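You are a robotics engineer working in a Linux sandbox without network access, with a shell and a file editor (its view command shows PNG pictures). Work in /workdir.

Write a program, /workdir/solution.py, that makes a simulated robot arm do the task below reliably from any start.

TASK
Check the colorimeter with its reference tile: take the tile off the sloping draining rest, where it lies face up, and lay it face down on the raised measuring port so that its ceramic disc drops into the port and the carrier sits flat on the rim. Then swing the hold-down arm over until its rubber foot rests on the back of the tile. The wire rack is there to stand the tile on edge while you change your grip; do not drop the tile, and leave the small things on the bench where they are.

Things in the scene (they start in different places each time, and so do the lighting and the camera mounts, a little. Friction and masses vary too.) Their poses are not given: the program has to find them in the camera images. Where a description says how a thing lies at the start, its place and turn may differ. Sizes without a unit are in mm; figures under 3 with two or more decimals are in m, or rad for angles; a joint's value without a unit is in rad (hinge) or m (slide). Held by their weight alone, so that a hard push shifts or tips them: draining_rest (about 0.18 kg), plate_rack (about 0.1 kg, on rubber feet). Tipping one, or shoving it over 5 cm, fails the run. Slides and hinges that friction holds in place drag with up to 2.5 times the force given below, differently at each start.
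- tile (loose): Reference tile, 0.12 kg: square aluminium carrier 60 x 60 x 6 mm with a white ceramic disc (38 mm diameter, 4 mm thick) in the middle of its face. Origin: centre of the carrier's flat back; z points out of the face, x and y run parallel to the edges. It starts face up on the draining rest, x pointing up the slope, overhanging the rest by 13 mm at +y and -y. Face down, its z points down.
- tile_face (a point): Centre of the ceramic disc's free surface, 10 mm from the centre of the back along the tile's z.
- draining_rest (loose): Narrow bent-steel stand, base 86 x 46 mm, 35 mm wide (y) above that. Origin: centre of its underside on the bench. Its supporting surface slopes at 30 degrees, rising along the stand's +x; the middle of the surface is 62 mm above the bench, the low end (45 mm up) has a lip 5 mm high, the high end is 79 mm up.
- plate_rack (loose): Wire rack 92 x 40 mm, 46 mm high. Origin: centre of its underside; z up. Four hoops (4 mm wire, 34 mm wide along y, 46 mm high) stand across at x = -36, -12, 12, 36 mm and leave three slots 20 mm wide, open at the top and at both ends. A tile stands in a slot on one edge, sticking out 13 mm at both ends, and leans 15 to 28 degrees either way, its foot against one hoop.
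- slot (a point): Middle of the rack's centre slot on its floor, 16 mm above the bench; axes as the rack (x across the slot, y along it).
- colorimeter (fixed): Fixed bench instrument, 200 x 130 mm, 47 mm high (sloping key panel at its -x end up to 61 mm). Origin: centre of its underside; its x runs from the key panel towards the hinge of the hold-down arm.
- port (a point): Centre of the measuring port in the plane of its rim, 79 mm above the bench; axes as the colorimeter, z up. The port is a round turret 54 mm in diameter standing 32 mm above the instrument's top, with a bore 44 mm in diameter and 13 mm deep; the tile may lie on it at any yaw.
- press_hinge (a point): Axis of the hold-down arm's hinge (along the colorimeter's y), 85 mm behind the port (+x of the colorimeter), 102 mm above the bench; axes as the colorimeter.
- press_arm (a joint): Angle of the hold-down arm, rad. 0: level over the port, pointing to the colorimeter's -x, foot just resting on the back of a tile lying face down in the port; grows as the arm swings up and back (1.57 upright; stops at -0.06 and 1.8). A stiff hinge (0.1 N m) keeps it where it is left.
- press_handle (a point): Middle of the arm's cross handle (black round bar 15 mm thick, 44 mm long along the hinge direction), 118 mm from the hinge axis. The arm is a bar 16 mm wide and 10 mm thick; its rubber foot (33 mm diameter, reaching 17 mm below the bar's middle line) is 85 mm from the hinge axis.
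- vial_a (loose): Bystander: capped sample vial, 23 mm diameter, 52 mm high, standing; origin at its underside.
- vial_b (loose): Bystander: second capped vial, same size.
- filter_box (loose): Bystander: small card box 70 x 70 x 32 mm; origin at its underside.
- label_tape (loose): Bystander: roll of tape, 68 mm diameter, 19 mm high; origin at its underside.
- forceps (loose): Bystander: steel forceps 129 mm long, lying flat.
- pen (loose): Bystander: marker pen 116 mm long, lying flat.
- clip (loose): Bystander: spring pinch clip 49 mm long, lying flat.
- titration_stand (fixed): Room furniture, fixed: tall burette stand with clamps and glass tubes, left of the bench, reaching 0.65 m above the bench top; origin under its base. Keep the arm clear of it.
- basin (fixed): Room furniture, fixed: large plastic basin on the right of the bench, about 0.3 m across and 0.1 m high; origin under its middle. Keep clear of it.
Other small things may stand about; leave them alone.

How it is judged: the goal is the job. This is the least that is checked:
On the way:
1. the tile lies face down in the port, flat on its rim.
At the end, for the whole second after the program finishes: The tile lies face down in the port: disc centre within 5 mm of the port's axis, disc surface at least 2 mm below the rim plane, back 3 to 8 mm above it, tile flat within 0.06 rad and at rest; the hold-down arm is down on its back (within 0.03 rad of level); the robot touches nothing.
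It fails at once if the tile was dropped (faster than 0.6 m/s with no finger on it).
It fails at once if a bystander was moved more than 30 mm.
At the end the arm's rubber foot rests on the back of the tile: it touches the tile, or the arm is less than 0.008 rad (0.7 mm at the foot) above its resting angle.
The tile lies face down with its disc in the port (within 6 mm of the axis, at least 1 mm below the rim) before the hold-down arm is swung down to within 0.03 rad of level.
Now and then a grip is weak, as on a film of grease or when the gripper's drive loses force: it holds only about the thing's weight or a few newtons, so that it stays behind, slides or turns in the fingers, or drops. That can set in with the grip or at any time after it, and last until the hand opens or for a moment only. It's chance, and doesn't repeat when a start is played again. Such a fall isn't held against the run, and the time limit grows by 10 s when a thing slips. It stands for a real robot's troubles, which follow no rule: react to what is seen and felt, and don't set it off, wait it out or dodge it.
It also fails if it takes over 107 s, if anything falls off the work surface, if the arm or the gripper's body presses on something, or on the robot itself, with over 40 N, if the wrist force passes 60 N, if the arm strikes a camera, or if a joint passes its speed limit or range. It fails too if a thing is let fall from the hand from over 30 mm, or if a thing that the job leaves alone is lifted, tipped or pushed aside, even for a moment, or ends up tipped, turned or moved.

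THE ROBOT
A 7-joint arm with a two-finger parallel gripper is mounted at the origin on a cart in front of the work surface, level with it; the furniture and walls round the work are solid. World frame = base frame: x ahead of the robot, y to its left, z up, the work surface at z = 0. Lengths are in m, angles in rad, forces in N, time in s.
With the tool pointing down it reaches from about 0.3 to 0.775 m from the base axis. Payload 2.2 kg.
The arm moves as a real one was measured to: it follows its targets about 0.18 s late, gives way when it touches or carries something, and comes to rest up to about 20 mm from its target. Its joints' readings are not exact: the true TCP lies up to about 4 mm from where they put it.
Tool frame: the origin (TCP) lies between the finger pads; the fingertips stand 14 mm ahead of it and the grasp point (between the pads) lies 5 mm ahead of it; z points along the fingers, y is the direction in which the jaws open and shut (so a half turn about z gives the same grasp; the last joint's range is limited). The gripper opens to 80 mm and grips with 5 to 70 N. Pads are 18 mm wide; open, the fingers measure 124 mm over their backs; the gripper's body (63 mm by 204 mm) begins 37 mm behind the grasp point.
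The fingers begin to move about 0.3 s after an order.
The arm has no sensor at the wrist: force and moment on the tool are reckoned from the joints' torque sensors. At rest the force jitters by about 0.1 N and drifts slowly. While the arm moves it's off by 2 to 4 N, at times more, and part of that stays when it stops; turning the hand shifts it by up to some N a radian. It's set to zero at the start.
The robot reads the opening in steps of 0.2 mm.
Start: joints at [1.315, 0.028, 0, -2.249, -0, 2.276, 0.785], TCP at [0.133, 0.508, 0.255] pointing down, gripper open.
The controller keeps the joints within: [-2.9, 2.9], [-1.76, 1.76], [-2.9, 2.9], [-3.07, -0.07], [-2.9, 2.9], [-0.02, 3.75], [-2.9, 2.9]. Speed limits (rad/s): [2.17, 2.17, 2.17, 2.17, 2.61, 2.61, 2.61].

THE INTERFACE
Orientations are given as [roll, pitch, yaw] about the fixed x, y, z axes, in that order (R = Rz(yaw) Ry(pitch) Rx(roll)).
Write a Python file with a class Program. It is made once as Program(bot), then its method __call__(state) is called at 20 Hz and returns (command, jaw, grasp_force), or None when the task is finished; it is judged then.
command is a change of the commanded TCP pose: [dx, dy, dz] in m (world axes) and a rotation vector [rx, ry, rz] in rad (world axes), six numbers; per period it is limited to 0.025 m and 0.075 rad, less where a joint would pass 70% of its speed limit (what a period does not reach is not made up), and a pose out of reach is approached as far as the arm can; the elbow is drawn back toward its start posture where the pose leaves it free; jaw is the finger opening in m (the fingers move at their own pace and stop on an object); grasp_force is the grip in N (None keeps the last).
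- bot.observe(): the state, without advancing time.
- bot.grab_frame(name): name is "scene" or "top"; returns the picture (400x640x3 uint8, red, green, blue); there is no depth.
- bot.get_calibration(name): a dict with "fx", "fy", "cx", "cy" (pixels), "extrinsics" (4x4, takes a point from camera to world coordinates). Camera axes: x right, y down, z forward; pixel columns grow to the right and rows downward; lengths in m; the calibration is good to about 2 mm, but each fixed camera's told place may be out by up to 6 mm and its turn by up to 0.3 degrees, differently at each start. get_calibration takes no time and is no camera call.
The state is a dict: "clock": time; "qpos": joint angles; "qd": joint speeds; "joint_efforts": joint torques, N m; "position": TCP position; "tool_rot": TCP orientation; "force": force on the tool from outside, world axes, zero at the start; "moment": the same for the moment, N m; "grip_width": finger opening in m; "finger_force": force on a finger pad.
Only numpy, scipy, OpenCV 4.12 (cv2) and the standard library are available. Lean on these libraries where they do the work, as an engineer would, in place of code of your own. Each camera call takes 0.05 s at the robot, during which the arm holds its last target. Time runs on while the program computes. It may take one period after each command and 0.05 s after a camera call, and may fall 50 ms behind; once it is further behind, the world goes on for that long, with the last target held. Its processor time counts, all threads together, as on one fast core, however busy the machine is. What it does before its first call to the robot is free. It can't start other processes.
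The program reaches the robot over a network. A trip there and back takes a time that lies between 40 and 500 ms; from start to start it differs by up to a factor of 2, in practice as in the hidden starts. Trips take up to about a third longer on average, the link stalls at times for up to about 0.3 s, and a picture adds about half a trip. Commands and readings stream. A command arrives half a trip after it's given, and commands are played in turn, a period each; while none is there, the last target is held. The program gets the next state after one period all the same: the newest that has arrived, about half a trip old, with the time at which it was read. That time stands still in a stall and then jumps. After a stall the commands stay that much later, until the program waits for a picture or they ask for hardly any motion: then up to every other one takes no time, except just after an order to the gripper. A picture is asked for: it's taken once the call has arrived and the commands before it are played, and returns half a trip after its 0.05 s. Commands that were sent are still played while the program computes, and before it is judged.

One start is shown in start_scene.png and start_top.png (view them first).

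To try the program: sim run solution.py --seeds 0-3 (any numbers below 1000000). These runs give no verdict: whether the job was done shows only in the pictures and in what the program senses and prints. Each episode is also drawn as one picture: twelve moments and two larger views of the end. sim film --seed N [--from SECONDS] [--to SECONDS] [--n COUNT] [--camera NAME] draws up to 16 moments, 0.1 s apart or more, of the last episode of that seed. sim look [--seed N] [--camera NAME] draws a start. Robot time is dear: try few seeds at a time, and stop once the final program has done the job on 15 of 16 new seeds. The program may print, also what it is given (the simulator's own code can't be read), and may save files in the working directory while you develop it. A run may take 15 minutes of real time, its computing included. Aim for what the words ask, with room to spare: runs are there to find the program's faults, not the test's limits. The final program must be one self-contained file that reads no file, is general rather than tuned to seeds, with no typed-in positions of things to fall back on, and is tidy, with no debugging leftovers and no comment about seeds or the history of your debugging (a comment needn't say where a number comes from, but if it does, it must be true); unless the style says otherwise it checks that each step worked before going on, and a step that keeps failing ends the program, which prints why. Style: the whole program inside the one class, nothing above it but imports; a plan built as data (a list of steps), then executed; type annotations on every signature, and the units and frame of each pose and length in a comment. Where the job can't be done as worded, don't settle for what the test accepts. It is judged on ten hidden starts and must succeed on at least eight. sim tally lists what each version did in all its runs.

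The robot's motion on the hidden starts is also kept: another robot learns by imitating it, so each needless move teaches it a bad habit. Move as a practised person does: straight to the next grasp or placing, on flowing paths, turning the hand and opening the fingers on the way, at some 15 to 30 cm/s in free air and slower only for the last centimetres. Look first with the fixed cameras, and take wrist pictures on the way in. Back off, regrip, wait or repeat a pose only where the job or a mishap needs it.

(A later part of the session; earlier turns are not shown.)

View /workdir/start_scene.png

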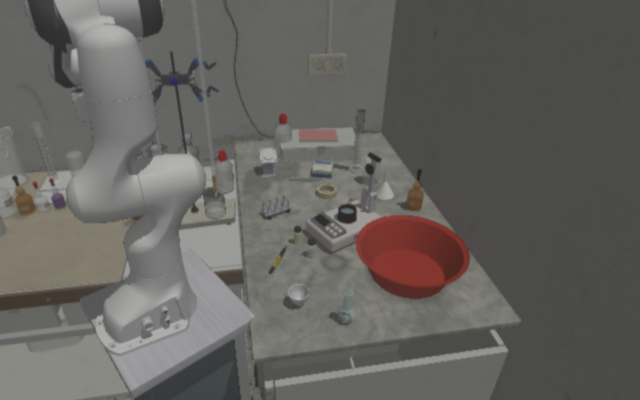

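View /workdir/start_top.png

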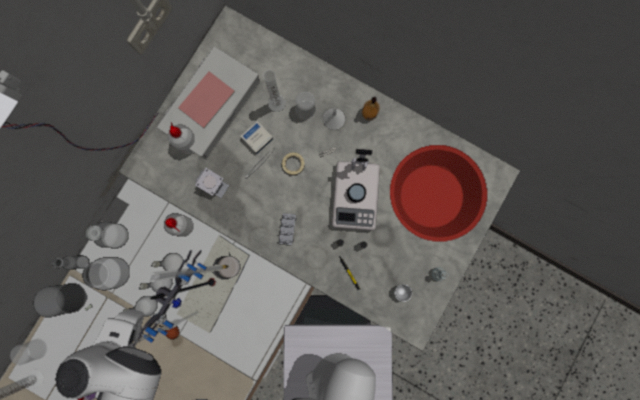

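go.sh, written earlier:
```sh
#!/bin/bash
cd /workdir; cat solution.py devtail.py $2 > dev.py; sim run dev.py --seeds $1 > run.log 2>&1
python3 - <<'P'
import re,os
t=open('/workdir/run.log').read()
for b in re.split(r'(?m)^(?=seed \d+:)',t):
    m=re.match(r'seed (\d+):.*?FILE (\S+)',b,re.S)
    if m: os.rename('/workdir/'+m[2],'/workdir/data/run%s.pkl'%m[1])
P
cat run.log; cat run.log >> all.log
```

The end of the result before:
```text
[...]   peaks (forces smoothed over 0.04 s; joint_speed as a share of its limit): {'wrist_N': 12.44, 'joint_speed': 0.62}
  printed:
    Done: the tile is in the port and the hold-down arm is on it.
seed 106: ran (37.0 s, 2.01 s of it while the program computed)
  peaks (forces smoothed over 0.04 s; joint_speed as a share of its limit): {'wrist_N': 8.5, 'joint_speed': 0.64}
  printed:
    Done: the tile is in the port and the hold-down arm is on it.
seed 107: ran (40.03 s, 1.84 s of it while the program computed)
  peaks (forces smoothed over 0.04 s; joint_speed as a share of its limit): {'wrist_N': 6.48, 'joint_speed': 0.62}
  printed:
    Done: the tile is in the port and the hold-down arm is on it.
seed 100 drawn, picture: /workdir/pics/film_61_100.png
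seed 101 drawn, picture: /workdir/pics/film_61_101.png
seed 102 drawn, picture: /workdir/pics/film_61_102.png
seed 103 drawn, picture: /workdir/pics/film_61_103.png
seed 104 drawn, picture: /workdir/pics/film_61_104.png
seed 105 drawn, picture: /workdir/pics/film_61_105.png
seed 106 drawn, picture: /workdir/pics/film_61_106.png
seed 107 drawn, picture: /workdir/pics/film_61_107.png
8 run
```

```bash
cd /workdir; export OMP_NUM_THREADS=1 OPENBLAS_NUM_THREADS=1; sim run grab.py --seeds 103 > g.log; f=$(grep -o 'data/g_[0-9]*.pkl' g.log); mv $f data/s103.pkl; python3 off.py '[103]'; sed -i 's/for s in (16,38)/for s in eval(sys.argv[1])/' t37.py; python3 t37.py '[103]'; python3 - <<'E'
from off import *
d=load(103);cv2.imwrite('z.png',cv2.resize(np.hstack([d['top'][0][60:340,130:470],d['scene'][0][60:340,130:470]]),None,fx=2.5,fy=2.5,interpolation=cv2.INTER_CUBIC)[...,::-1])
E
```

View /workdir/z.png

```text
103 rest ([0.601, 0.275], 0.85) rack ([0.627, 0.014], -0.23) col ([0.448, 0.041], -0.1) t 2.47 0.77
103 take
    4.1 [(0.85, -20)] [ 0.5  0.9 -0.1 -1.4 -0.1  1.9  0.4]
    4.6 [(0.85, -24)] [ 0.5  0.9 -0.1 -1.3 -0.1  1.8  0.4]
    5.1 [(0.85, -28)] [ 0.5  1.  -0.1 -1.2 -0.1  1.7  0.4]
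    9.4 [(0.85, -33)] [ 0.5  1.1 -0.1 -1.  -0.1  1.6  0.4]
    15.9 [(3.99, 20)] [ 0.5  0.9 -0.  -1.4 -0.1  1.9 -2.7]
103 stand
    10.5 [(0.85, -28), (2.91, 0)] [-0.1  1.1  0.1 -1.1  0.1  1.5 -2.2]
    14.9 [(0.85, -33), (2.91, 0)] [-0.1  1.1  0.1 -1.1  0.1  1.5 -2.2]
    22.6 [(3.99, 28), (-0.23, 0)] [-0.   1.1 -0.  -1.1  0.1  1.5  1. ]
103 take
103 lay
103 swing
```

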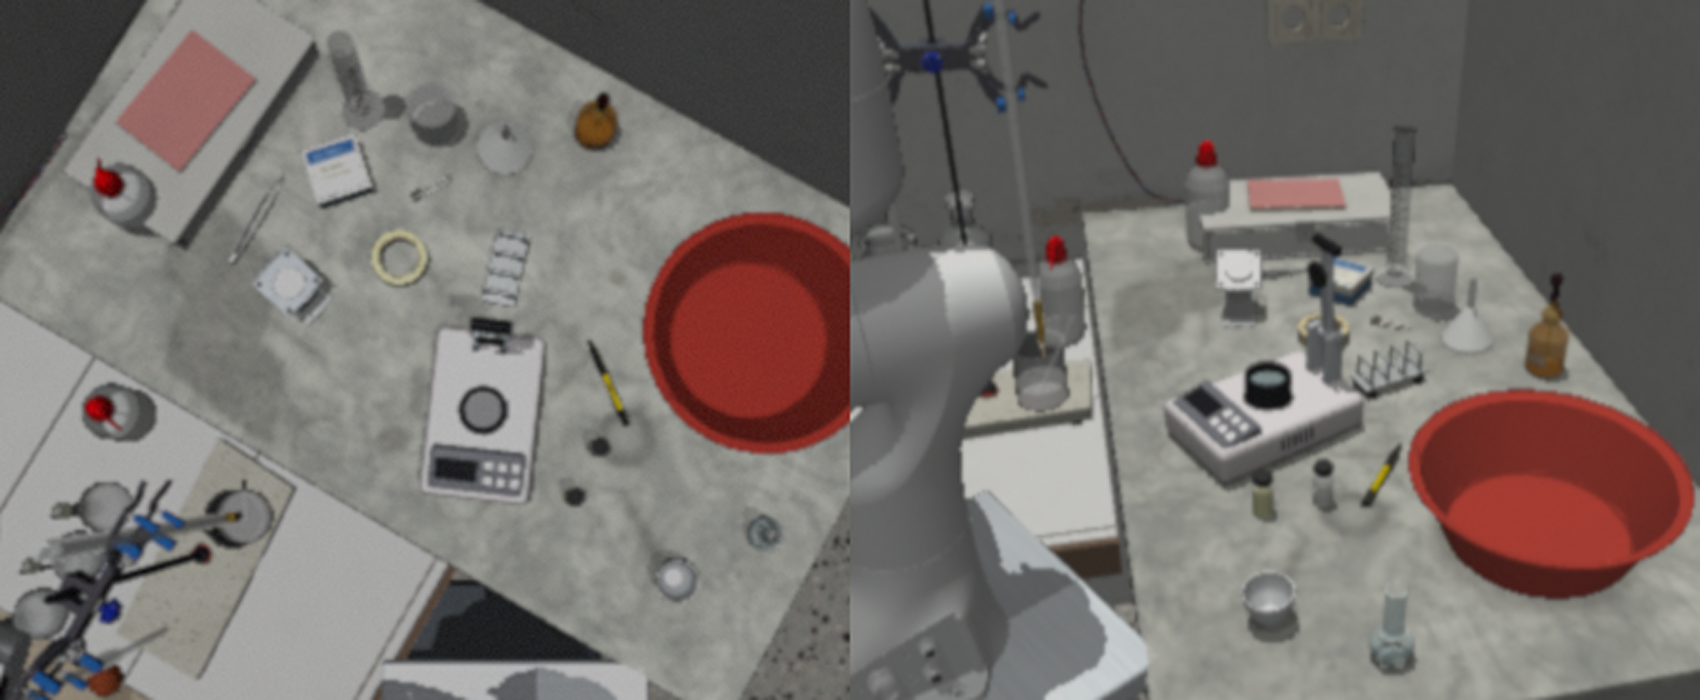

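```bash
cd /workdir; export OMP_NUM_THREADS=1 OPENBLAS_NUM_THREADS=1; cp solution.py old5.py; python3 - <<'E'
from ed import *
edit('-24, -20, 0, 20, 24,','-24, -20, -10, 0, 10, 20, 24,','between < 1.0 or','between < 1.5 or','abs(stage.hold[2]) < 1.0 and','abs(stage.hold[2]) < 1.5 and')
E
python3 t37.py '[103]'; cat > t38.py <<'E'
from off import *
P=solution.Program(Bot(load(103)));P._survey();R=P._extend(P._extend([(0.,[],P.stage,P.joints)],'take')[:12],'stand')
for r in R[:1]:
  print(r[1],P.lever)
  for step in P._options('take',r[2]):
    if abs(step.heading-2.91)>.1: continue
    a,b,af=P._ways(step,r[2]);q=r[3];Q=[]
    for T in P._frame(P._timed(r[2].hand,a+b)): q=P._follow(q,T);Q.append(q)
    g=P._clearance(P._frames(np.array(Q)))[0]*1e3;print(round(np.degrees(step.tilt)),round(np.degrees(af.hold[2])),g.min(0).round(),g[-1].round())
E
python3 t38.py
```

```text
103 take
    3.8 [(0.85, -10)] [ 0.5  0.8 -0.  -1.6 -0.   2.2  0.4]
    4.1 [(0.85, -20)] [ 0.5  0.9 -0.1 -1.4 -0.1  1.9  0.4]
    4.6 [(0.85, -24)] [ 0.5  0.9 -0.1 -1.3 -0.1  1.8  0.4]
    5.1 [(0.85, -28)] [ 0.5  1.  -0.1 -1.2 -0.1  1.7  0.4]
    9.4 [(0.85, -33)] [ 0.5  1.1 -0.1 -1.  -0.1  1.6  0.4]
103 stand
    10.5 [(0.85, -28), (2.91, 0)] [-0.1  1.1  0.1 -1.1  0.1  1.5 -2.2]
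    14.9 [(0.85, -33), (2.91, 0)] [-0.1  1.1  0.1 -1.1  0.1  1.5 -2.2]
    22.6 [(3.99, 28), (-0.23, 0)] [-0.   1.1 -0.  -1.1  0.1  1.5  1. ]
103 take
    17.6 [(0.85, -33), (2.91, 0), (2.91, 10)] [-0.   0.7  0.  -1.7  0.   2.3 -2.1]
    19.0 [(0.85, -28), (2.91, 0), (2.91, 10)] [-0.   0.7  0.  -1.8  0.   2.3 -2.1]
    30.2 [(0.85, -33), (2.91, 0), (-0.23, -10)] [ 0.1  0.7 -0.1 -1.7  0.1  2.3  0.9]
    31.1 [(3.99, 28), (-0.23, 0), (-0.23, -10)] [ 0.   0.7  0.  -1.8  0.   2.3  1. ]
    33.0 [(0.85, -28), (2.91, 0), (2.91, 0)] [ 0.   0.6  0.  -2.  -0.   2.6 -2.1]
103 lay
    34.0 [(0.85, -33), (2.91, 0), (2.91, 10), (1.15, 0)] [-0.8  0.6  0.4 -2.4  1.5  1.9 -2.2]
    34.2 [(0.85, -33), (2.91, 0), (2.91, 10), (0.84, 0)] [-0.7  0.5  0.4 -2.6  1.9  1.9 -2.4]
    36.1 [(0.85, -33), (2.91, 0), (2.91, 10), (0.52, 0)] [-0.7  0.5  0.4 -2.7  2.3  1.8 -2.5]
    45.2 [(0.85, -33), (2.91, 0), (-0.23, -10), (-1.99, 0)] [-0.8  0.6  0.4 -2.4  1.5  1.9  1. ]
    50.0 [(0.85, -33), (2.91, 0), (-0.23, -10), (1.78, 0)] [ 1.   0.7 -0.4 -2.2 -1.   1.8  0.4]
103 swing
    37.4 [(0.85, -33), (2.91, 0), (2.91, 10), (0.84, 0), (3.04, 0)] [-0.   0.1  0.1 -2.7 -0.   2.7 -2.1]
    38.5 [(0.85, -33), (2.91, 0), (2.91, 10), (1.15, 0), (3.04, 0)] [-0.   0.1  0.1 -2.7 -0.   2.7 -2.1]
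    42.6 [(0.85, -33), (2.91, 0), (2.91, 10), (0.52, 0), (3.04, 0)] [-0.   0.1  0.1 -2.7 -0.   2.7 -2.1]
    47.7 [(0.85, -33), (2.91, 0), (2.91, 10), (1.15, 0), (-0.1, 0)] [-0.2  0.1  0.3 -2.7 -0.1  2.7  1. ]
    49.1 [(0.85, -33), (2.91, 0), (-0.23, -10), (-1.99, 0), (-0.1, 0)] [-0.   0.1  0.1 -2.7 -0.   2.7  1. ]
[Step(action='take', heading=np.float64(0.8511356067782634), tilt=np.float64(-0.4886921905584123), slot=0.0, avoid='', skew=0.0), Step(action='stand', heading=np.float64(2.9149615602591656), tilt=0.0, slot=-0.024, avoid='lever', skew=0.0)] 1.5260739980489904
-48 -25 [101.  17.  57. 116.  21.  -7. -43.] [102.  17.  57. 116.  23.  -7. -32.]
-43 -30 [114.  17.  57. 118.  21.  13. -43.] [115.  17.  57. 118.  23.  13. -40.]
-38 -35 [129.  17.  56. 119.  21.  23. -43.] [130.  17.  56. 119.  23.  23. -43.]
-33 -40 [148.  18.  56. 121.  21.  27. -43.] [149.  18.  56. 121.  23.  27. -43.]
-28 -45 [168.  18.  56. 122.  21.  32. -43.] [168.  18.  56. 122.  23.  32. -43.]
-24 -49 [183.  18.  56. 123.  21.  35. -43.] [183.  18.  56. 123.  23.  35. -43.]
-20 -53 [196.  18.  56. 125.  21.  39. -35.] [196.  18.  56. 125.  23.  39. -33.]
-10 -63 [205.  19.  56. 128.  21.  40. -25.] [214.  19.  56. 128.  23.  43. -25.]
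0 -73 [218.  19.  56. 132.  21.  40. -15.] [220.  19.  56. 132.  23.  43. -15.]
10 -83 [218.  19.  56. 136.  21.  40.   2.] [222.  19.  56. 136.  23.  44.   2.]
```

```bash
cd /workdir; export OMP_NUM_THREADS=1 OPENBLAS_NUM_THREADS=1; python3 - <<'E'
from ed import *
edit('''        # The hand is turned half round for a grip only where nothing else will do.
        costs += [10 * (step.action == "take" and abs(step.heading - self._start(route[2])[3]) > 1.8)
                  for route, step in trials]
''','''        costs += [10 * self._last_resort(step, route[2], after)
                  for (route, step), (_, _, after) in zip(trials, ways)]
''','''    def _dislike(self''','''    def _last_resort(self, step: Step, before: Stage, after: Stage) -> bool:
        """Whether a grip needs half a turn of the hand, or has the hand lie almost flat at the port."""
        return step.action == "take" and (abs(step.heading - self._start(before)[3]) > 1.8
                                          or 1.0 < abs(after.hold[2]) < 1.5)

    def _dislike(self''',
'''            self._survey()
''','''            self._survey()
            plan = self._plan()
''','''        action = "plan"
''','''        action = plan[0].action
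''','''                for step in self._plan():
''','''                    plan = self._plan()
                for step in plan:
''')
E
cp off.log off0.log; python3 off.py '[*range(24),38]' > off.log; diff <(grep -v rest off0.log | cut -c1-45) <(grep -v rest off.log| cut -c1-45); python3 off.py '[103]'; ./go.sh 103 | grep -v FILE
```

```text
103 rest ([0.601, 0.275], 0.85) rack ([0.627, 0.014], -0.23) col ([0.448, 0.041], -0.1) t 1.60 1.38
     take hd 0.85 tilt -33 slot 0 w0.0 | stand 32 | 5.0s room 11 (ob 3 at 98%) play 0.01 (j4) vmax 2.79 q [ 0.6  1.1 -0.1 -1.  -0.1  1.6  0.4]
     stand hd 2.91 tilt 37 slot 0 wl0.0 | stand 34 | 3.7s room 11 (ob 3 at 0%) play 0.35 (j4) vmax 1.72 q [-0.1  1.1  0.1 -1.1  0.   1.5 -2.1]
     take hd 2.91 tilt 10 slot 0 w0.0 | stand 219 | 2.2s room 15 (ob 6 at 97%) play 0.26 (j4) vmax 1.63 q [-0.   0.7  0.  -1.7  0.   2.3 -2.1]
     lay hd 0.84 tilt 83 slot 0 wl0.0 | stand 219 | 4.9s room -2 (ob 5 at 98%) play 0.38 (j4) vmax 1.82 q [-0.6  0.5  0.3 -2.6  1.9  1.8 -2.3]
     swing hd 3.04 tilt 0 slot 0 wl0.0 | stand 147 | 5.0s room 0 (ob 5 at 0%) play 0.40 (j4) vmax 1.30 q [-0.1  0.1  0.2 -2.7 -0.   2.7 -2.1]
seed 103: ran (39.33 s, 2.31 s of it while the program computed)
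  peaks (forces smoothed over 0.04 s; joint_speed as a share of its limit): {'wrist_N': 11.89, 'joint_speed': 0.63}
  printed:
    0.4 == _take (0.85, -0.58, 0.0, '', 0.0)
    7.8 look bias [-3.5  6.8 -2.2] hold None track [-3.1 -1.  -0.6 -0.5 -0.   0.2] cpu 0.14
    9.7 rest err [-0.1  0.1  0.1 -0.3  0.4  0.1] F [-0.1  0.  -1.4]
    10.5 jaw 59.5 40.0 err [-0.3 -0.1 -0.1 -0.2  0.4  0.1]
    10.5 == _stand (2.91, 0.0, 0.0, 'lever', 0.0)
    14.6 look bias [-3.5  6.2  2.4] hold [  -1.5    3.7 -116.4    0. ] track [-0.4  1.7 -3.  -0.2 -0.  -0.4] cpu 0.24
    16.5 rest err [-1.7  0.2  5.  -0.   0.2 -0.8] F [-3.3  1.9  2.9]
    17.2 jaw 73.5 0.0 err [-2.   0.6  3.3  0.1  0.3 -0.8]
    17.2 == _take (2.91, 0.17, 0.0, '', 0.0)
    19.9 look bias [-2.9  4.2  3.4] hold None track [-1.2  1.3 -0.6  0.1  0.1 -0.3] cpu 0.10
    21.3 rest err [-2.  -0.   0.2  0.1  0.1 -0.2] F [-1.3  2.7  1.2]
    22.1 jaw 59.5 40.0 err [-1.8  0.2  0.3  0.2  0.  -0.2]
    22.1 == _lay (0.84, 0.0, 0.0, 'lever', 0.0)
    27.0 look bias [0.7 1.8 1.2] hold [ -1.4   4.  -83.1   0. ] track [-2.3 -0.6 -0.6  0.  -0.4 -0.4] cpu 0.36
    29.1 rest err [-2.1  0.8  0.4  0.2 -0.2 -0.4] F [-1.  -2.6  1.5]
    29.7 jaw 72.6 0.0 err [-1.6  0.3  2.7  0.1  0.3 -0.4]
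    31.2 seat [-0.9 -1.4 -0.  -0.  -0.1  0. ] 6.8
    31.2 == _swing (3.04, 0.0, 0.0, 'lever', 0.0)
    36.3 rest err [ 0.8  1.6  7.   0.1 -0.5 -0.1] F [-7.2  3.1 11.5]
    Done: the tile is in the port and the hold-down arm is on it.
seed 103 drawn, picture: /workdir/pics/film_63_103.png
1 run
```

View /workdir/pics/film_63_103.png

```bash
cd /workdir; export OMP_NUM_THREADS=1 OPENBLAS_NUM_THREADS=1; awk 'length>112{print NR": "$0}' solution.py; sim tally | tail -3; sim run solution.py --seeds 200-207 | grep -v drawn
```

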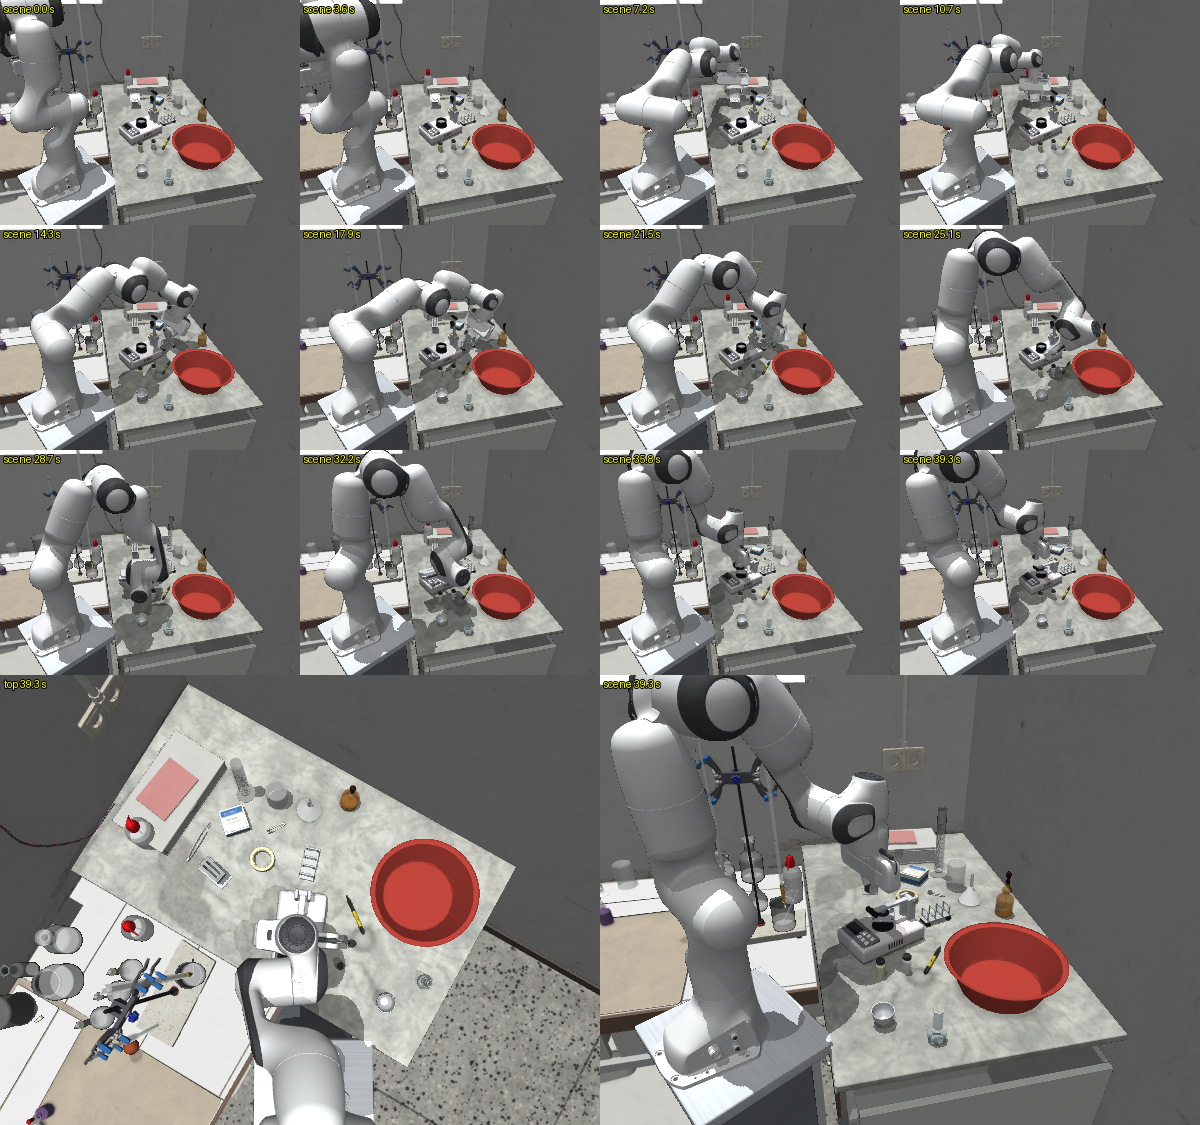

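```text
version 13, solution.py: 8 runs, on seeds 100-107; peak wrist force 12 N, highest fall 0 mm, largest shift of a thing to be left alone 6 mm
version 14, dev.py: 1 runs, on seeds 103; peak wrist force 12 N, highest fall 0 mm, largest shift of a thing to be left alone 0 mm
The program as it stands hasn't run.
seed 200: ran (44.35 s, 1.73 s of it while the program computed)
  peaks (forces smoothed over 0.04 s; joint_speed as a share of its limit): {'wrist_N': 11.05, 'joint_speed': 0.62}
  printed:
    Done: the tile is in the port and the hold-down arm is on it.
seed 201: ran (43.11 s, 1.49 s of it while the program computed)
  peaks (forces smoothed over 0.04 s; joint_speed as a share of its limit): {'wrist_N': 9.88, 'joint_speed': 0.62}
  printed:
    Done: the tile is in the port and the hold-down arm is on it.
seed 202: ran (44.12 s, 1.87 s of it while the program computed)
  peaks (forces smoothed over 0.04 s; joint_speed as a share of its limit): {'wrist_N': 6.68, 'joint_speed': 0.63}
  printed:
    Done: the tile is in the port and the hold-down arm is on it.
seed 203: ran (42.36 s, 2.08 s of it while the program computed)
  peaks (forces smoothed over 0.04 s; joint_speed as a share of its limit): {'wrist_N': 10.98, 'joint_speed': 0.61}
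  printed:
    Done: the tile is in the port and the hold-down arm is on it.
seed 204: ran (42.13 s, 1.63 s of it while the program computed)
  peaks (forces smoothed over 0.04 s; joint_speed as a share of its limit): {'wrist_N': 7.81, 'joint_speed': 0.62}
  printed:
    Done: the tile is in the port and the hold-down arm is on it.
seed 205: ran (42.58 s, 2.35 s of it while the program computed)
  peaks (forces smoothed over 0.04 s; joint_speed as a share of its limit): {'wrist_N': 11.92, 'joint_speed': 0.63}
  printed:
    Done: the tile is in the port and the hold-down arm is on it.
seed 206: ran (39.38 s, 2.47 s of it while the program computed)
  peaks (forces smoothed over 0.04 s; joint_speed as a share of its limit): {'wrist_N': 9.28, 'joint_speed': 0.64}
  printed:
    Done: the tile is in the port and the hold-down arm is on it.
seed 207: ran (38.43 s, 2.56 s of it while the program computed)
  peaks (forces smoothed over 0.04 s; joint_speed as a share of its limit): {'wrist_N': 10.48, 'joint_speed': 0.62}
  printed:
    Done: the tile is in the port and the hold-down arm is on it.
8 run
```

```bash
cd /workdir; export OMP_NUM_THREADS=1 OPENBLAS_NUM_THREADS=1; sim tally | tail -11 | cut -c1-170; cat > t39.py <<'E'
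from rv import *
ims=[]
for s in (30,31,32,33,34,35,38,0,10,19,36,37):
    D,P=loadrun(s);V=lambda L:[P._view(v[0],v[1],qof(P,v[2])) for v in L['views']];a=V(D['looks'][0]);b=V(D['looks'][-1])
    r0=P._refine(a,'rack',D['world']['rack'],np.zeros(2))[0];r1=P._refine(b,'rack',r0,np.zeros(2))[0]
    print(s,'rack moved',((r1-r0)[:2,3]*1e3).round(1),round(P._yaw(r1)-P._yaw(r0),3))
    ims.append(np.vstack([np.uint8(np.clip(np.abs(x.image.astype(int)-y.image)*3,0,255))[sl] for x,y,sl in zip(a,b,(np.s_[80:300,170:470],np.s_[130:300,200:500]))]))
cv2.imwrite('z.png',np.vstack([np.hstack(ims[:6]),np.hstack(ims[6:])])[...,::-1])
E
python3 t39.py
```

View /workdir/z.png

```text
version 5, dev.py: 3 runs, on seeds 0,16,19; peak wrist force 41 N, highest fall 0 mm, largest shift of a thing to be left alone 5 mm
version 6, dev.py: 4 runs, on seeds 4,9,16,19; peak wrist force 10 N, highest fall 0 mm, largest shift of a thing to be left alone 1 mm
version 7, dev.py: 4 runs, on seeds 1-3,7; peak wrist force 16 N, highest fall 36 mm, largest shift of a thing to be left alone 6 mm
version 8, dev.py: 6 runs, on seeds 30-35; peak wrist force 10 N, highest fall 0 mm, largest shift of a thing to be left alone 1 mm
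version 9, dev.py: 3 runs, on seeds 36-38; peak wrist force 14 N, highest fall 37 mm, largest shift of a thing to be left alone 2 mm
version 10, dev.py: 3 runs, on seeds 10,19,38; peak wrist force 8 N, highest fall 1 mm, largest shift of a thing to be left alone 2 mm
version 11, dev.py: 1 runs, on seeds 37; peak wrist force 10 N, highest fall 30 mm, largest shift of a thing to be left alone 2 mm
version 12, dev.py: 2 runs, on seeds 0,38; peak wrist force 10 N, highest fall 1 mm, largest shift of a thing to be left alone 1 mm
version 13, solution.py: 8 runs, on seeds 100-107; peak wrist force 12 N, highest fall 0 mm, largest shift of a thing to be left alone 6 mm
version 14, dev.py: 1 runs, on seeds 103; peak wrist force 12 N, highest fall 0 mm, largest shift of a thing to be left alone 0 mm
version 15, solution.py as it stands: 8 runs, on seeds 200-207; peak wrist force 12 N, highest fall 1 mm, largest shift of a thing to be left alone 2 mm
30 rack moved [-0.3  0.1] -0.015
31 rack moved [0.3 0.1] -0.003
32 rack moved [0.3 0.4] -0.005
33 rack moved [0.1 0.4] 0.004
34 rack moved [-9.1  3.9] 0.063
35 rack moved [ 0.4 -0.2] 0.001
38 rack moved [-0.6  0.2] -0.002
0 rack moved [-1.1 -0.6] -0.007
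10 rack moved [-0.2  0.2] -0.002
19 rack moved [-0.2 -5.2] 0.005
36 rack moved [-0.7 -1. ] -0.013
37 rack moved [-2.3  0.7] -0.01
```

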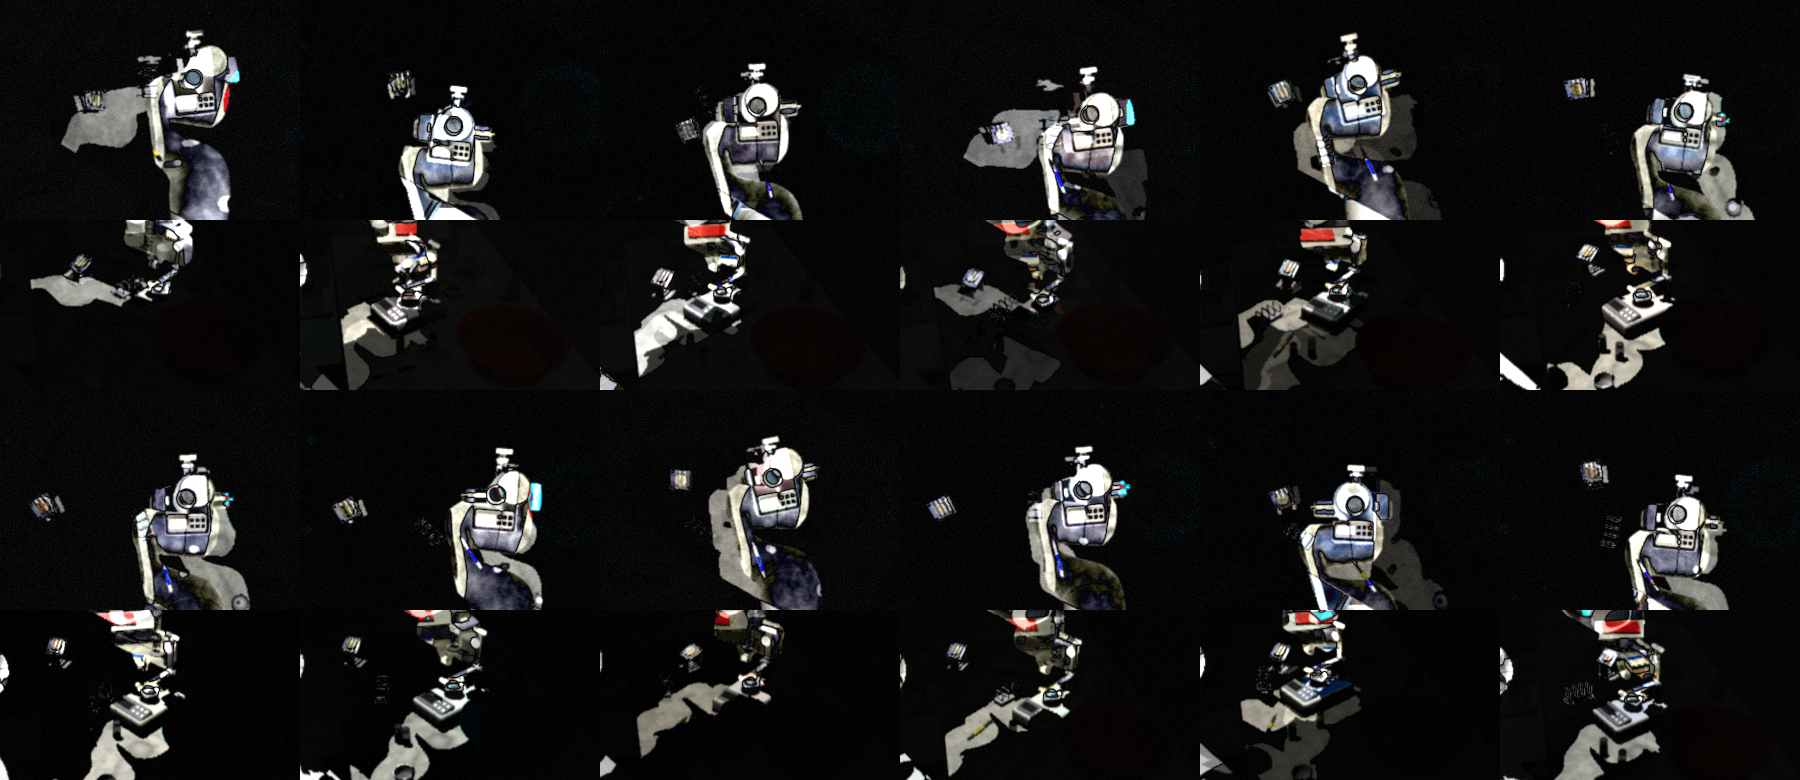

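```bash
cd /workdir; sim run solution.py --seeds 208-215 | grep -v drawn; sim tally | tail -1; ls pics | grep '_2[01][0-9].png'
```

```text
seed 208: ran (53.06 s, 2.51 s of it while the program computed)
  peaks (forces smoothed over 0.04 s; joint_speed as a share of its limit): {'wrist_N': 12.34, 'joint_speed': 0.62}
  printed:
    Try 1 failed at 'take': the fingers did not get round the tile.
    Done: the tile is in the port and the hold-down arm is on it.
seed 209: ran (46.66 s, 2.55 s of it while the program computed)
  peaks (forces smoothed over 0.04 s; joint_speed as a share of its limit): {'wrist_N': 8.41, 'joint_speed': 0.67}
  printed:
    Try 1 failed at 'lay': the tile slipped out of the fingers.
    Done: the tile is in the port and the hold-down arm is on it.
seed 210: ran (37.88 s, 2.24 s of it while the program computed)
  peaks (forces smoothed over 0.04 s; joint_speed as a share of its limit): {'wrist_N': 7.15, 'joint_speed': 0.63}
  printed:
    Done: the tile is in the port and the hold-down arm is on it.
seed 211: ran (44.51 s, 1.56 s of it while the program computed)
  peaks (forces smoothed over 0.04 s; joint_speed as a share of its limit): {'wrist_N': 9.59, 'joint_speed': 0.62}
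  printed:
    Done: the tile is in the port and the hold-down arm is on it.
seed 212: ran (34.51 s, 1.18 s of it while the program computed)
  peaks (forces smoothed over 0.04 s; joint_speed as a share of its limit): {'wrist_N': 6.41, 'joint_speed': 0.52}
  printed:
    Done: the tile is in the port and the hold-down arm is on it.
seed 213: ran (39.78 s, 2.12 s of it while the program computed)
  peaks (forces smoothed over 0.04 s; joint_speed as a share of its limit): {'wrist_N': 12.25, 'joint_speed': 0.66}
  printed:
    Done: the tile is in the port and the hold-down arm is on it.
seed 214: ran (46.89 s, 6.13 s of it while the program computed)
  peaks (forces smoothed over 0.04 s; joint_speed as a share of its limit): {'wrist_N': 6.28, 'joint_speed': 0.68}
  printed:
    Try 1 failed at 'lay': the tile is not seated in the port.
    Try 2 failed at 'lay': the tile cannot be found in the pictures.
    Try 3 failed at 'lay': the tile cannot be found in the pictures.
    Try 4 failed at 'lay': the tile cannot be found in the pictures.
    Try 5 failed at 'lay': the tile cannot be found in the pictures.
    Try 6 failed at 'lay': the tile cannot be found in the pictures.
    Stopped: 6 tries have failed.
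seed 215: ran (38.83 s, 1.98 s of it while the program computed)
  peaks (forces smoothed over 0.04 s; joint_speed as a share of its limit): {'wrist_N': 9.45, 'joint_speed': 0.64}
  printed:
    Done: the tile is in the port and the hold-down arm is on it.
8 run
version 15, solution.py as it stands: 16 runs, on seeds 200-215; peak wrist force 12 N, highest fall 1 mm, largest shift of a thing to be left alone 6 mm
film_71_200.png
film_71_201.png
film_71_202.png
film_71_203.png
film_71_204.png
film_71_205.png
film_71_206.png
film_71_207.png
film_79_208.png
film_79_209.png
film_79_210.png
film_79_211.png
film_79_212.png
film_79_213.png
film_79_214.png
film_79_215.png
```

View /workdir/pics/film_79_214.png

View /workdir/pics/film_79_208.png

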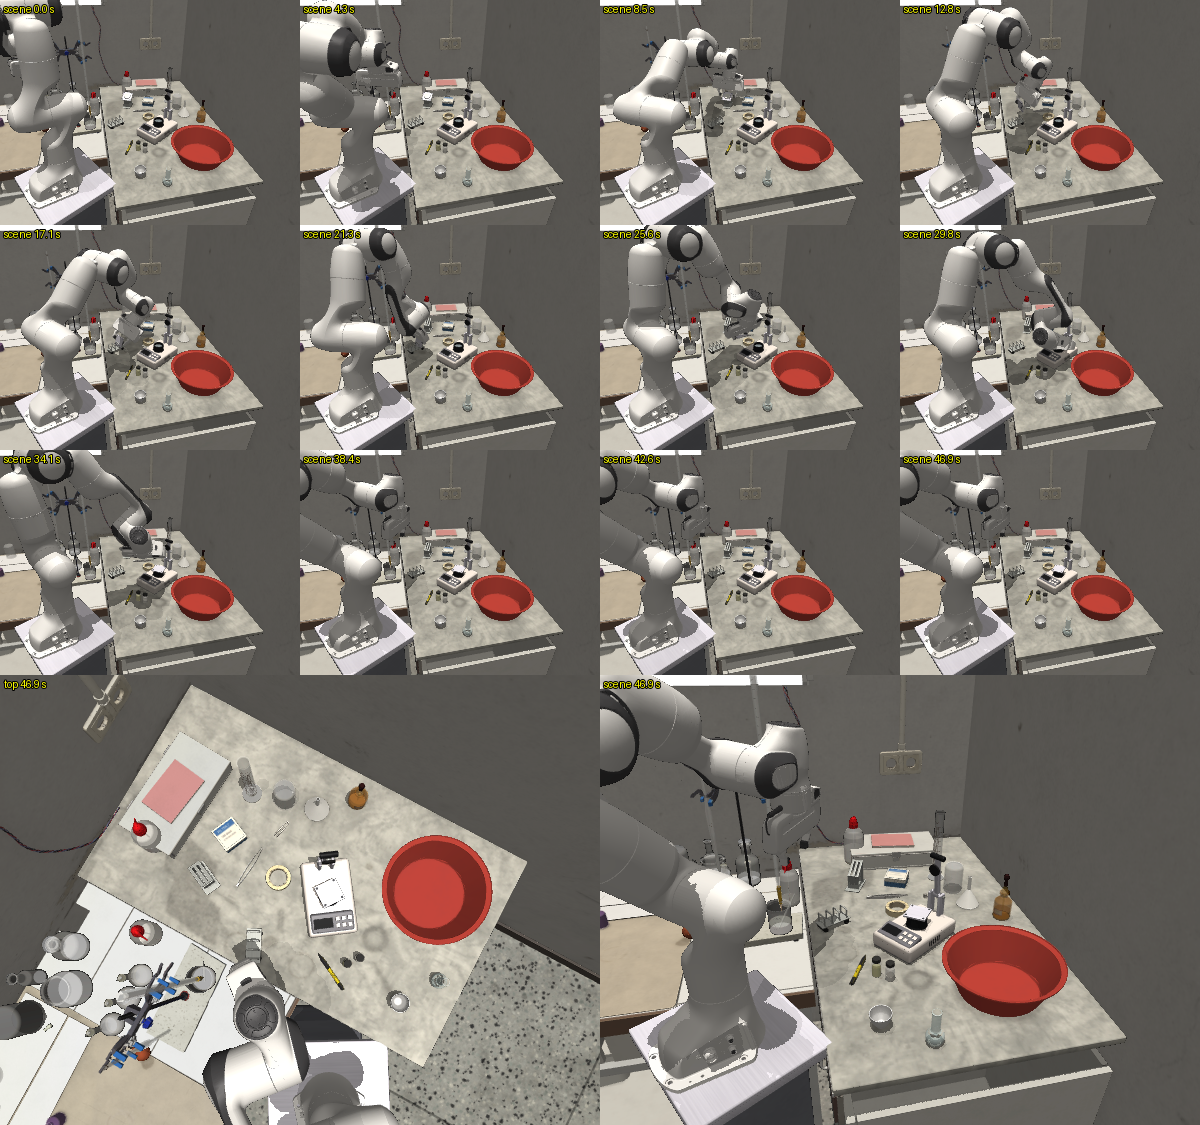

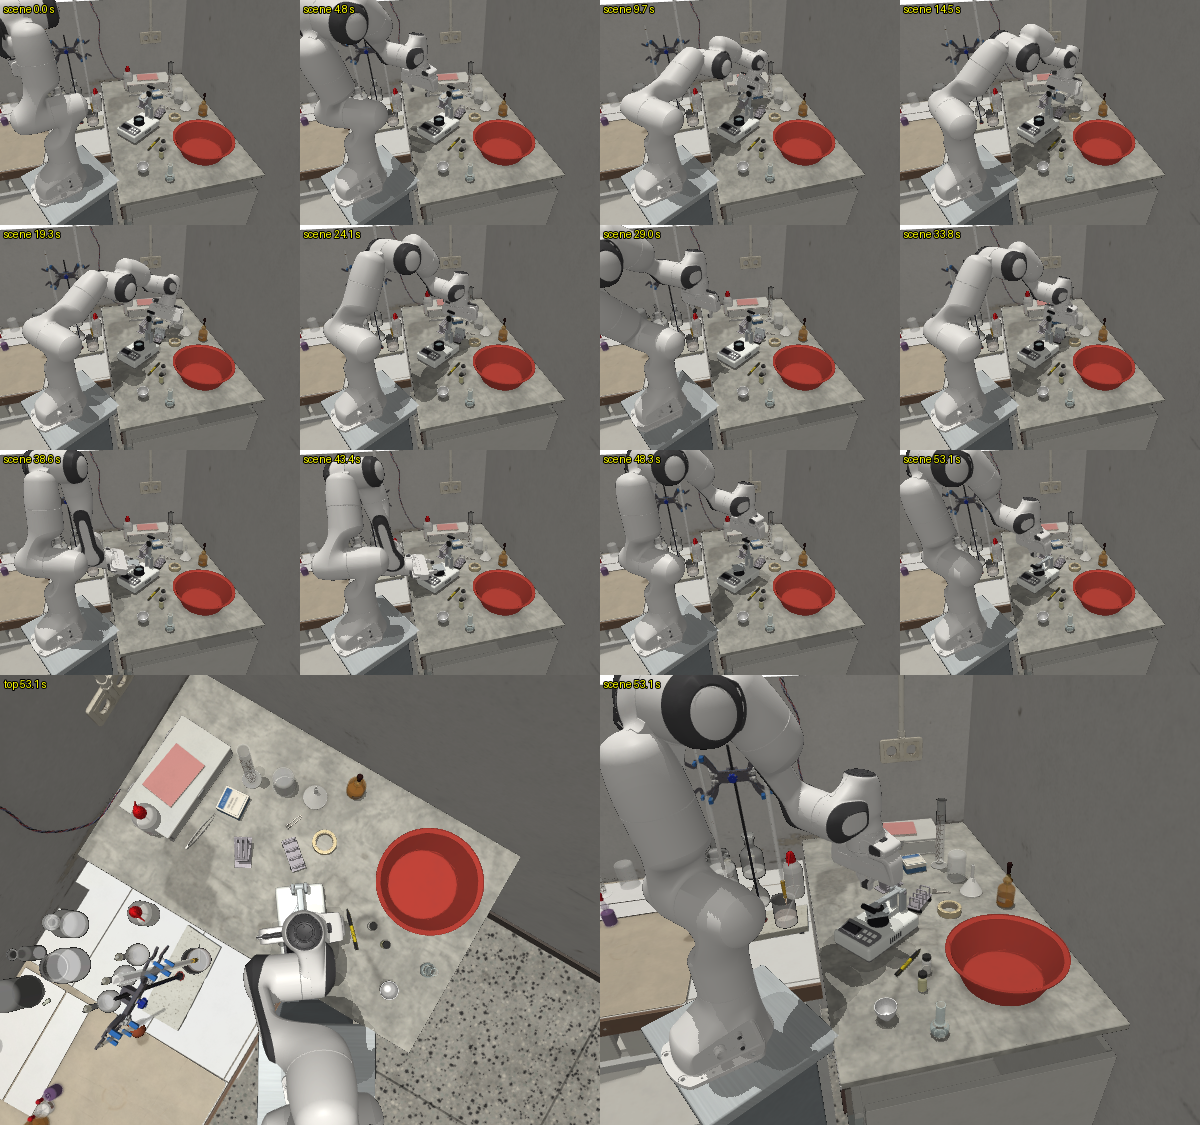

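```bash
cd /workdir; python3 - <<'E'
import cv2,numpy as np,glob
I=[]
for s in range(200,216):
    im=cv2.imread(glob.glob('pics/film_*_%d.png'%s)[0])[845:1005,805:985];im=cv2.resize(im,None,fx=2.6,fy=2.6,interpolation=cv2.INTER_CUBIC);cv2.putText(im,str(s),(5,28),0,1,(0,255,255),2);I.append(im)
cv2.imwrite('z.png',np.vstack([np.hstack(I[i:i+4]) for i in range(0,16,4)]))
E
sim film --seed 208 --from 20.5 --to 26.5 --n 6 --camera scene; grep -n -i 'seed\|debug\|open(' solution.py; sim tally | tail -1
```

View /workdir/z.png

```text
picture: /workdir/pics/part_2_208.png
version 15, solution.py as it stands: 16 runs, on seeds 200-215; peak wrist force 12 N, highest fall 1 mm, largest shift of a thing to be left alone 6 mm
```

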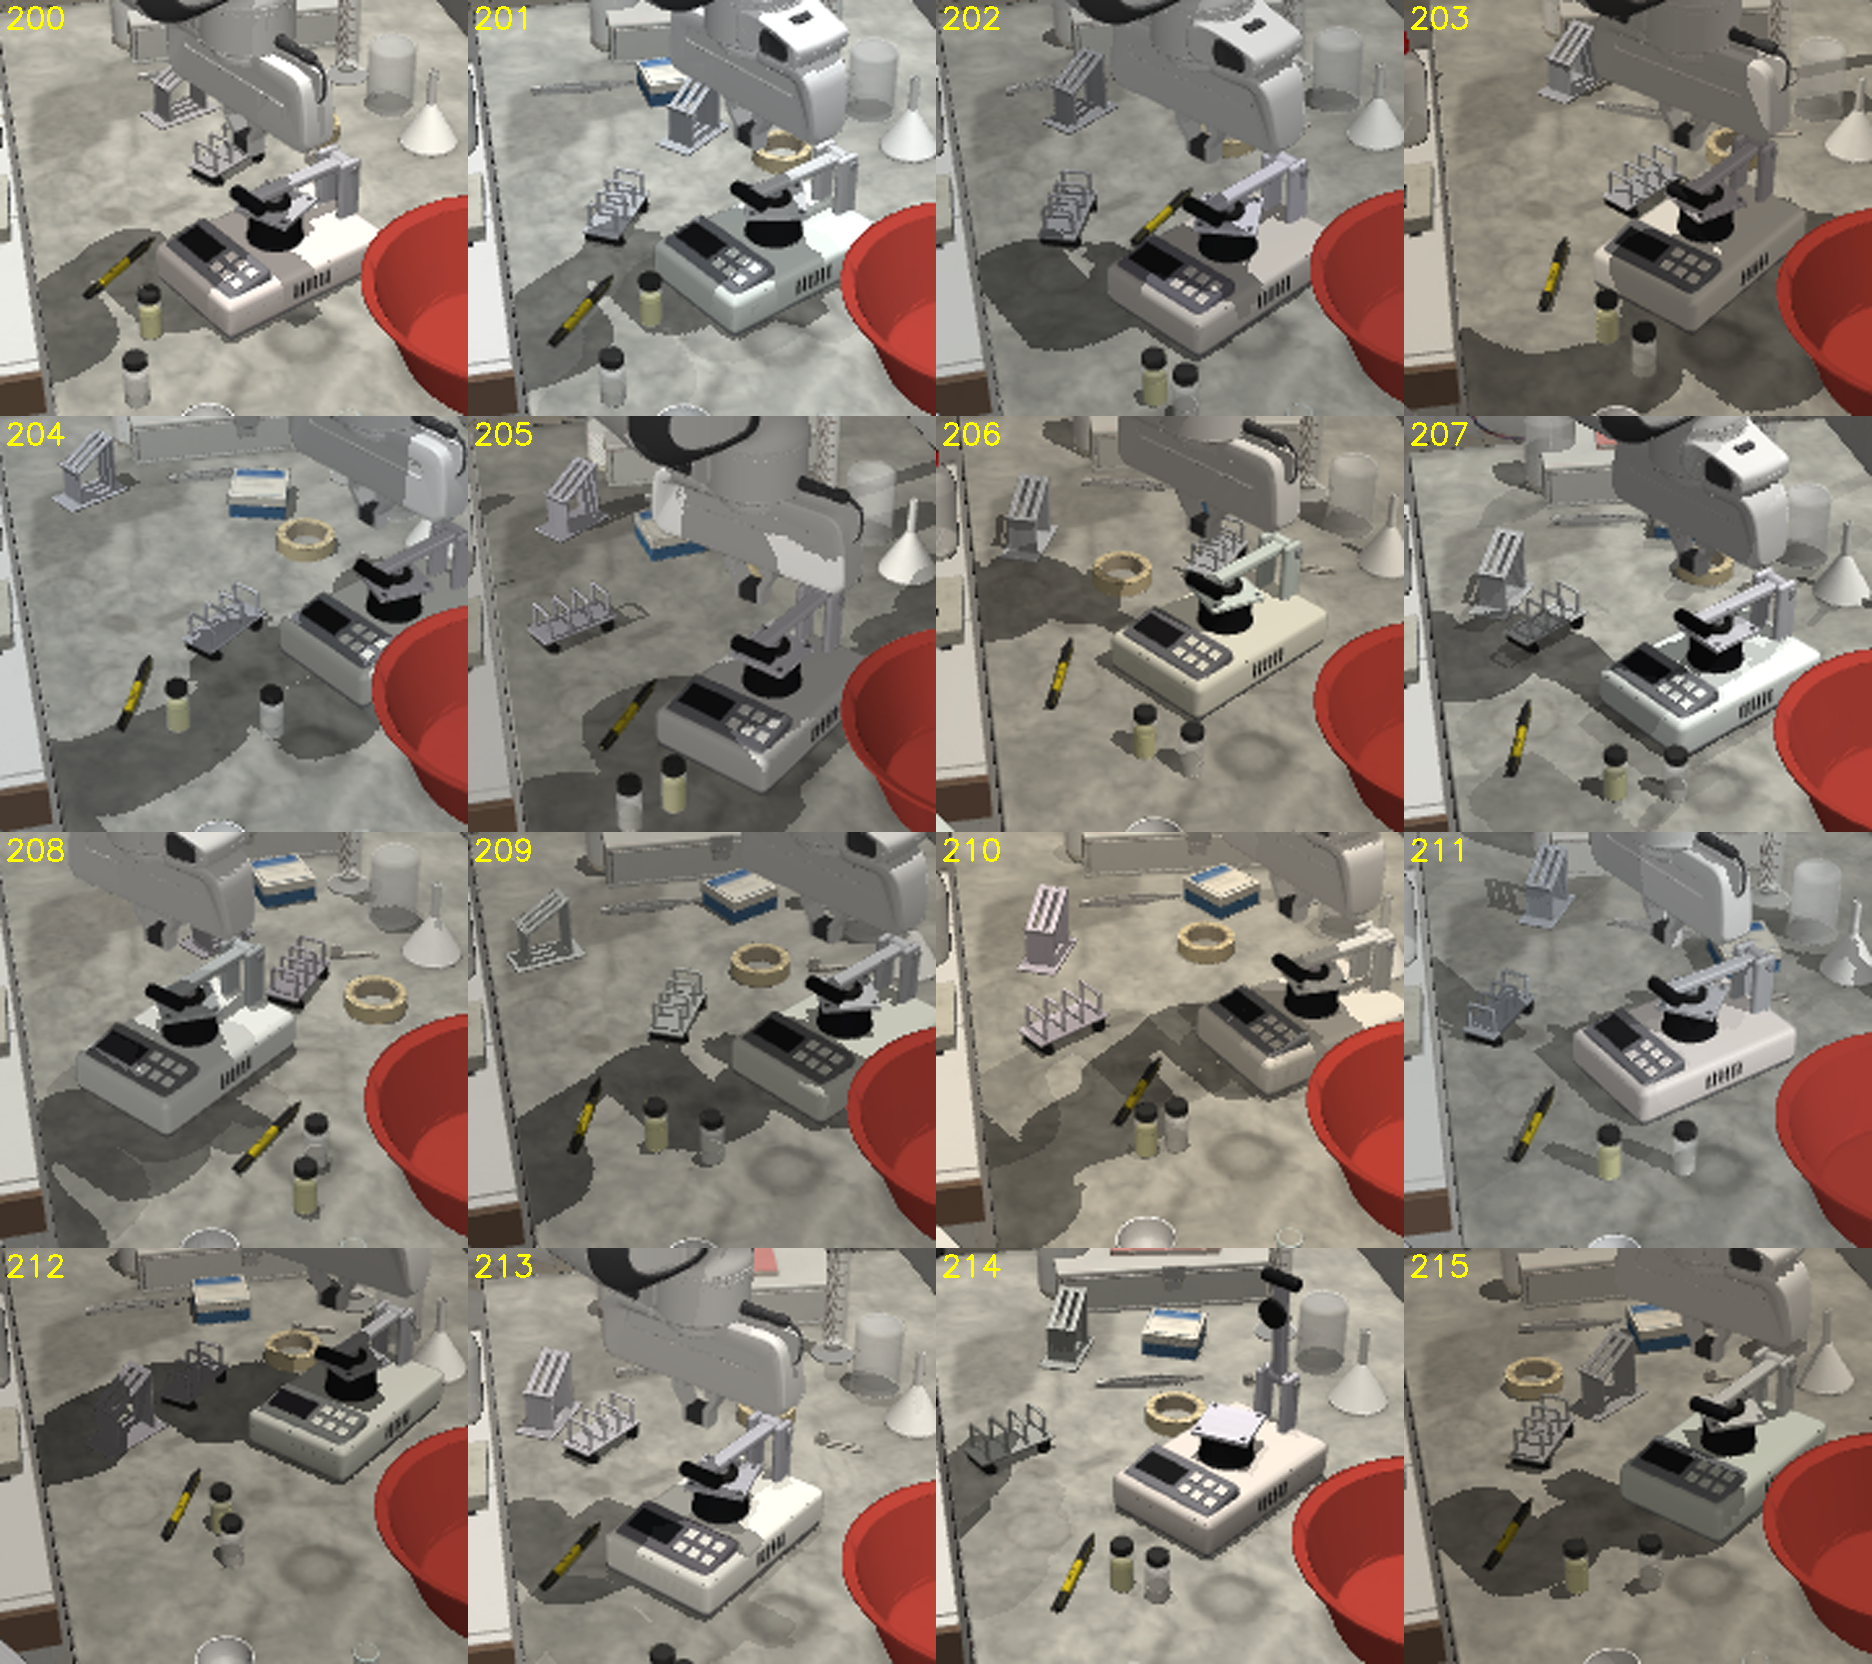

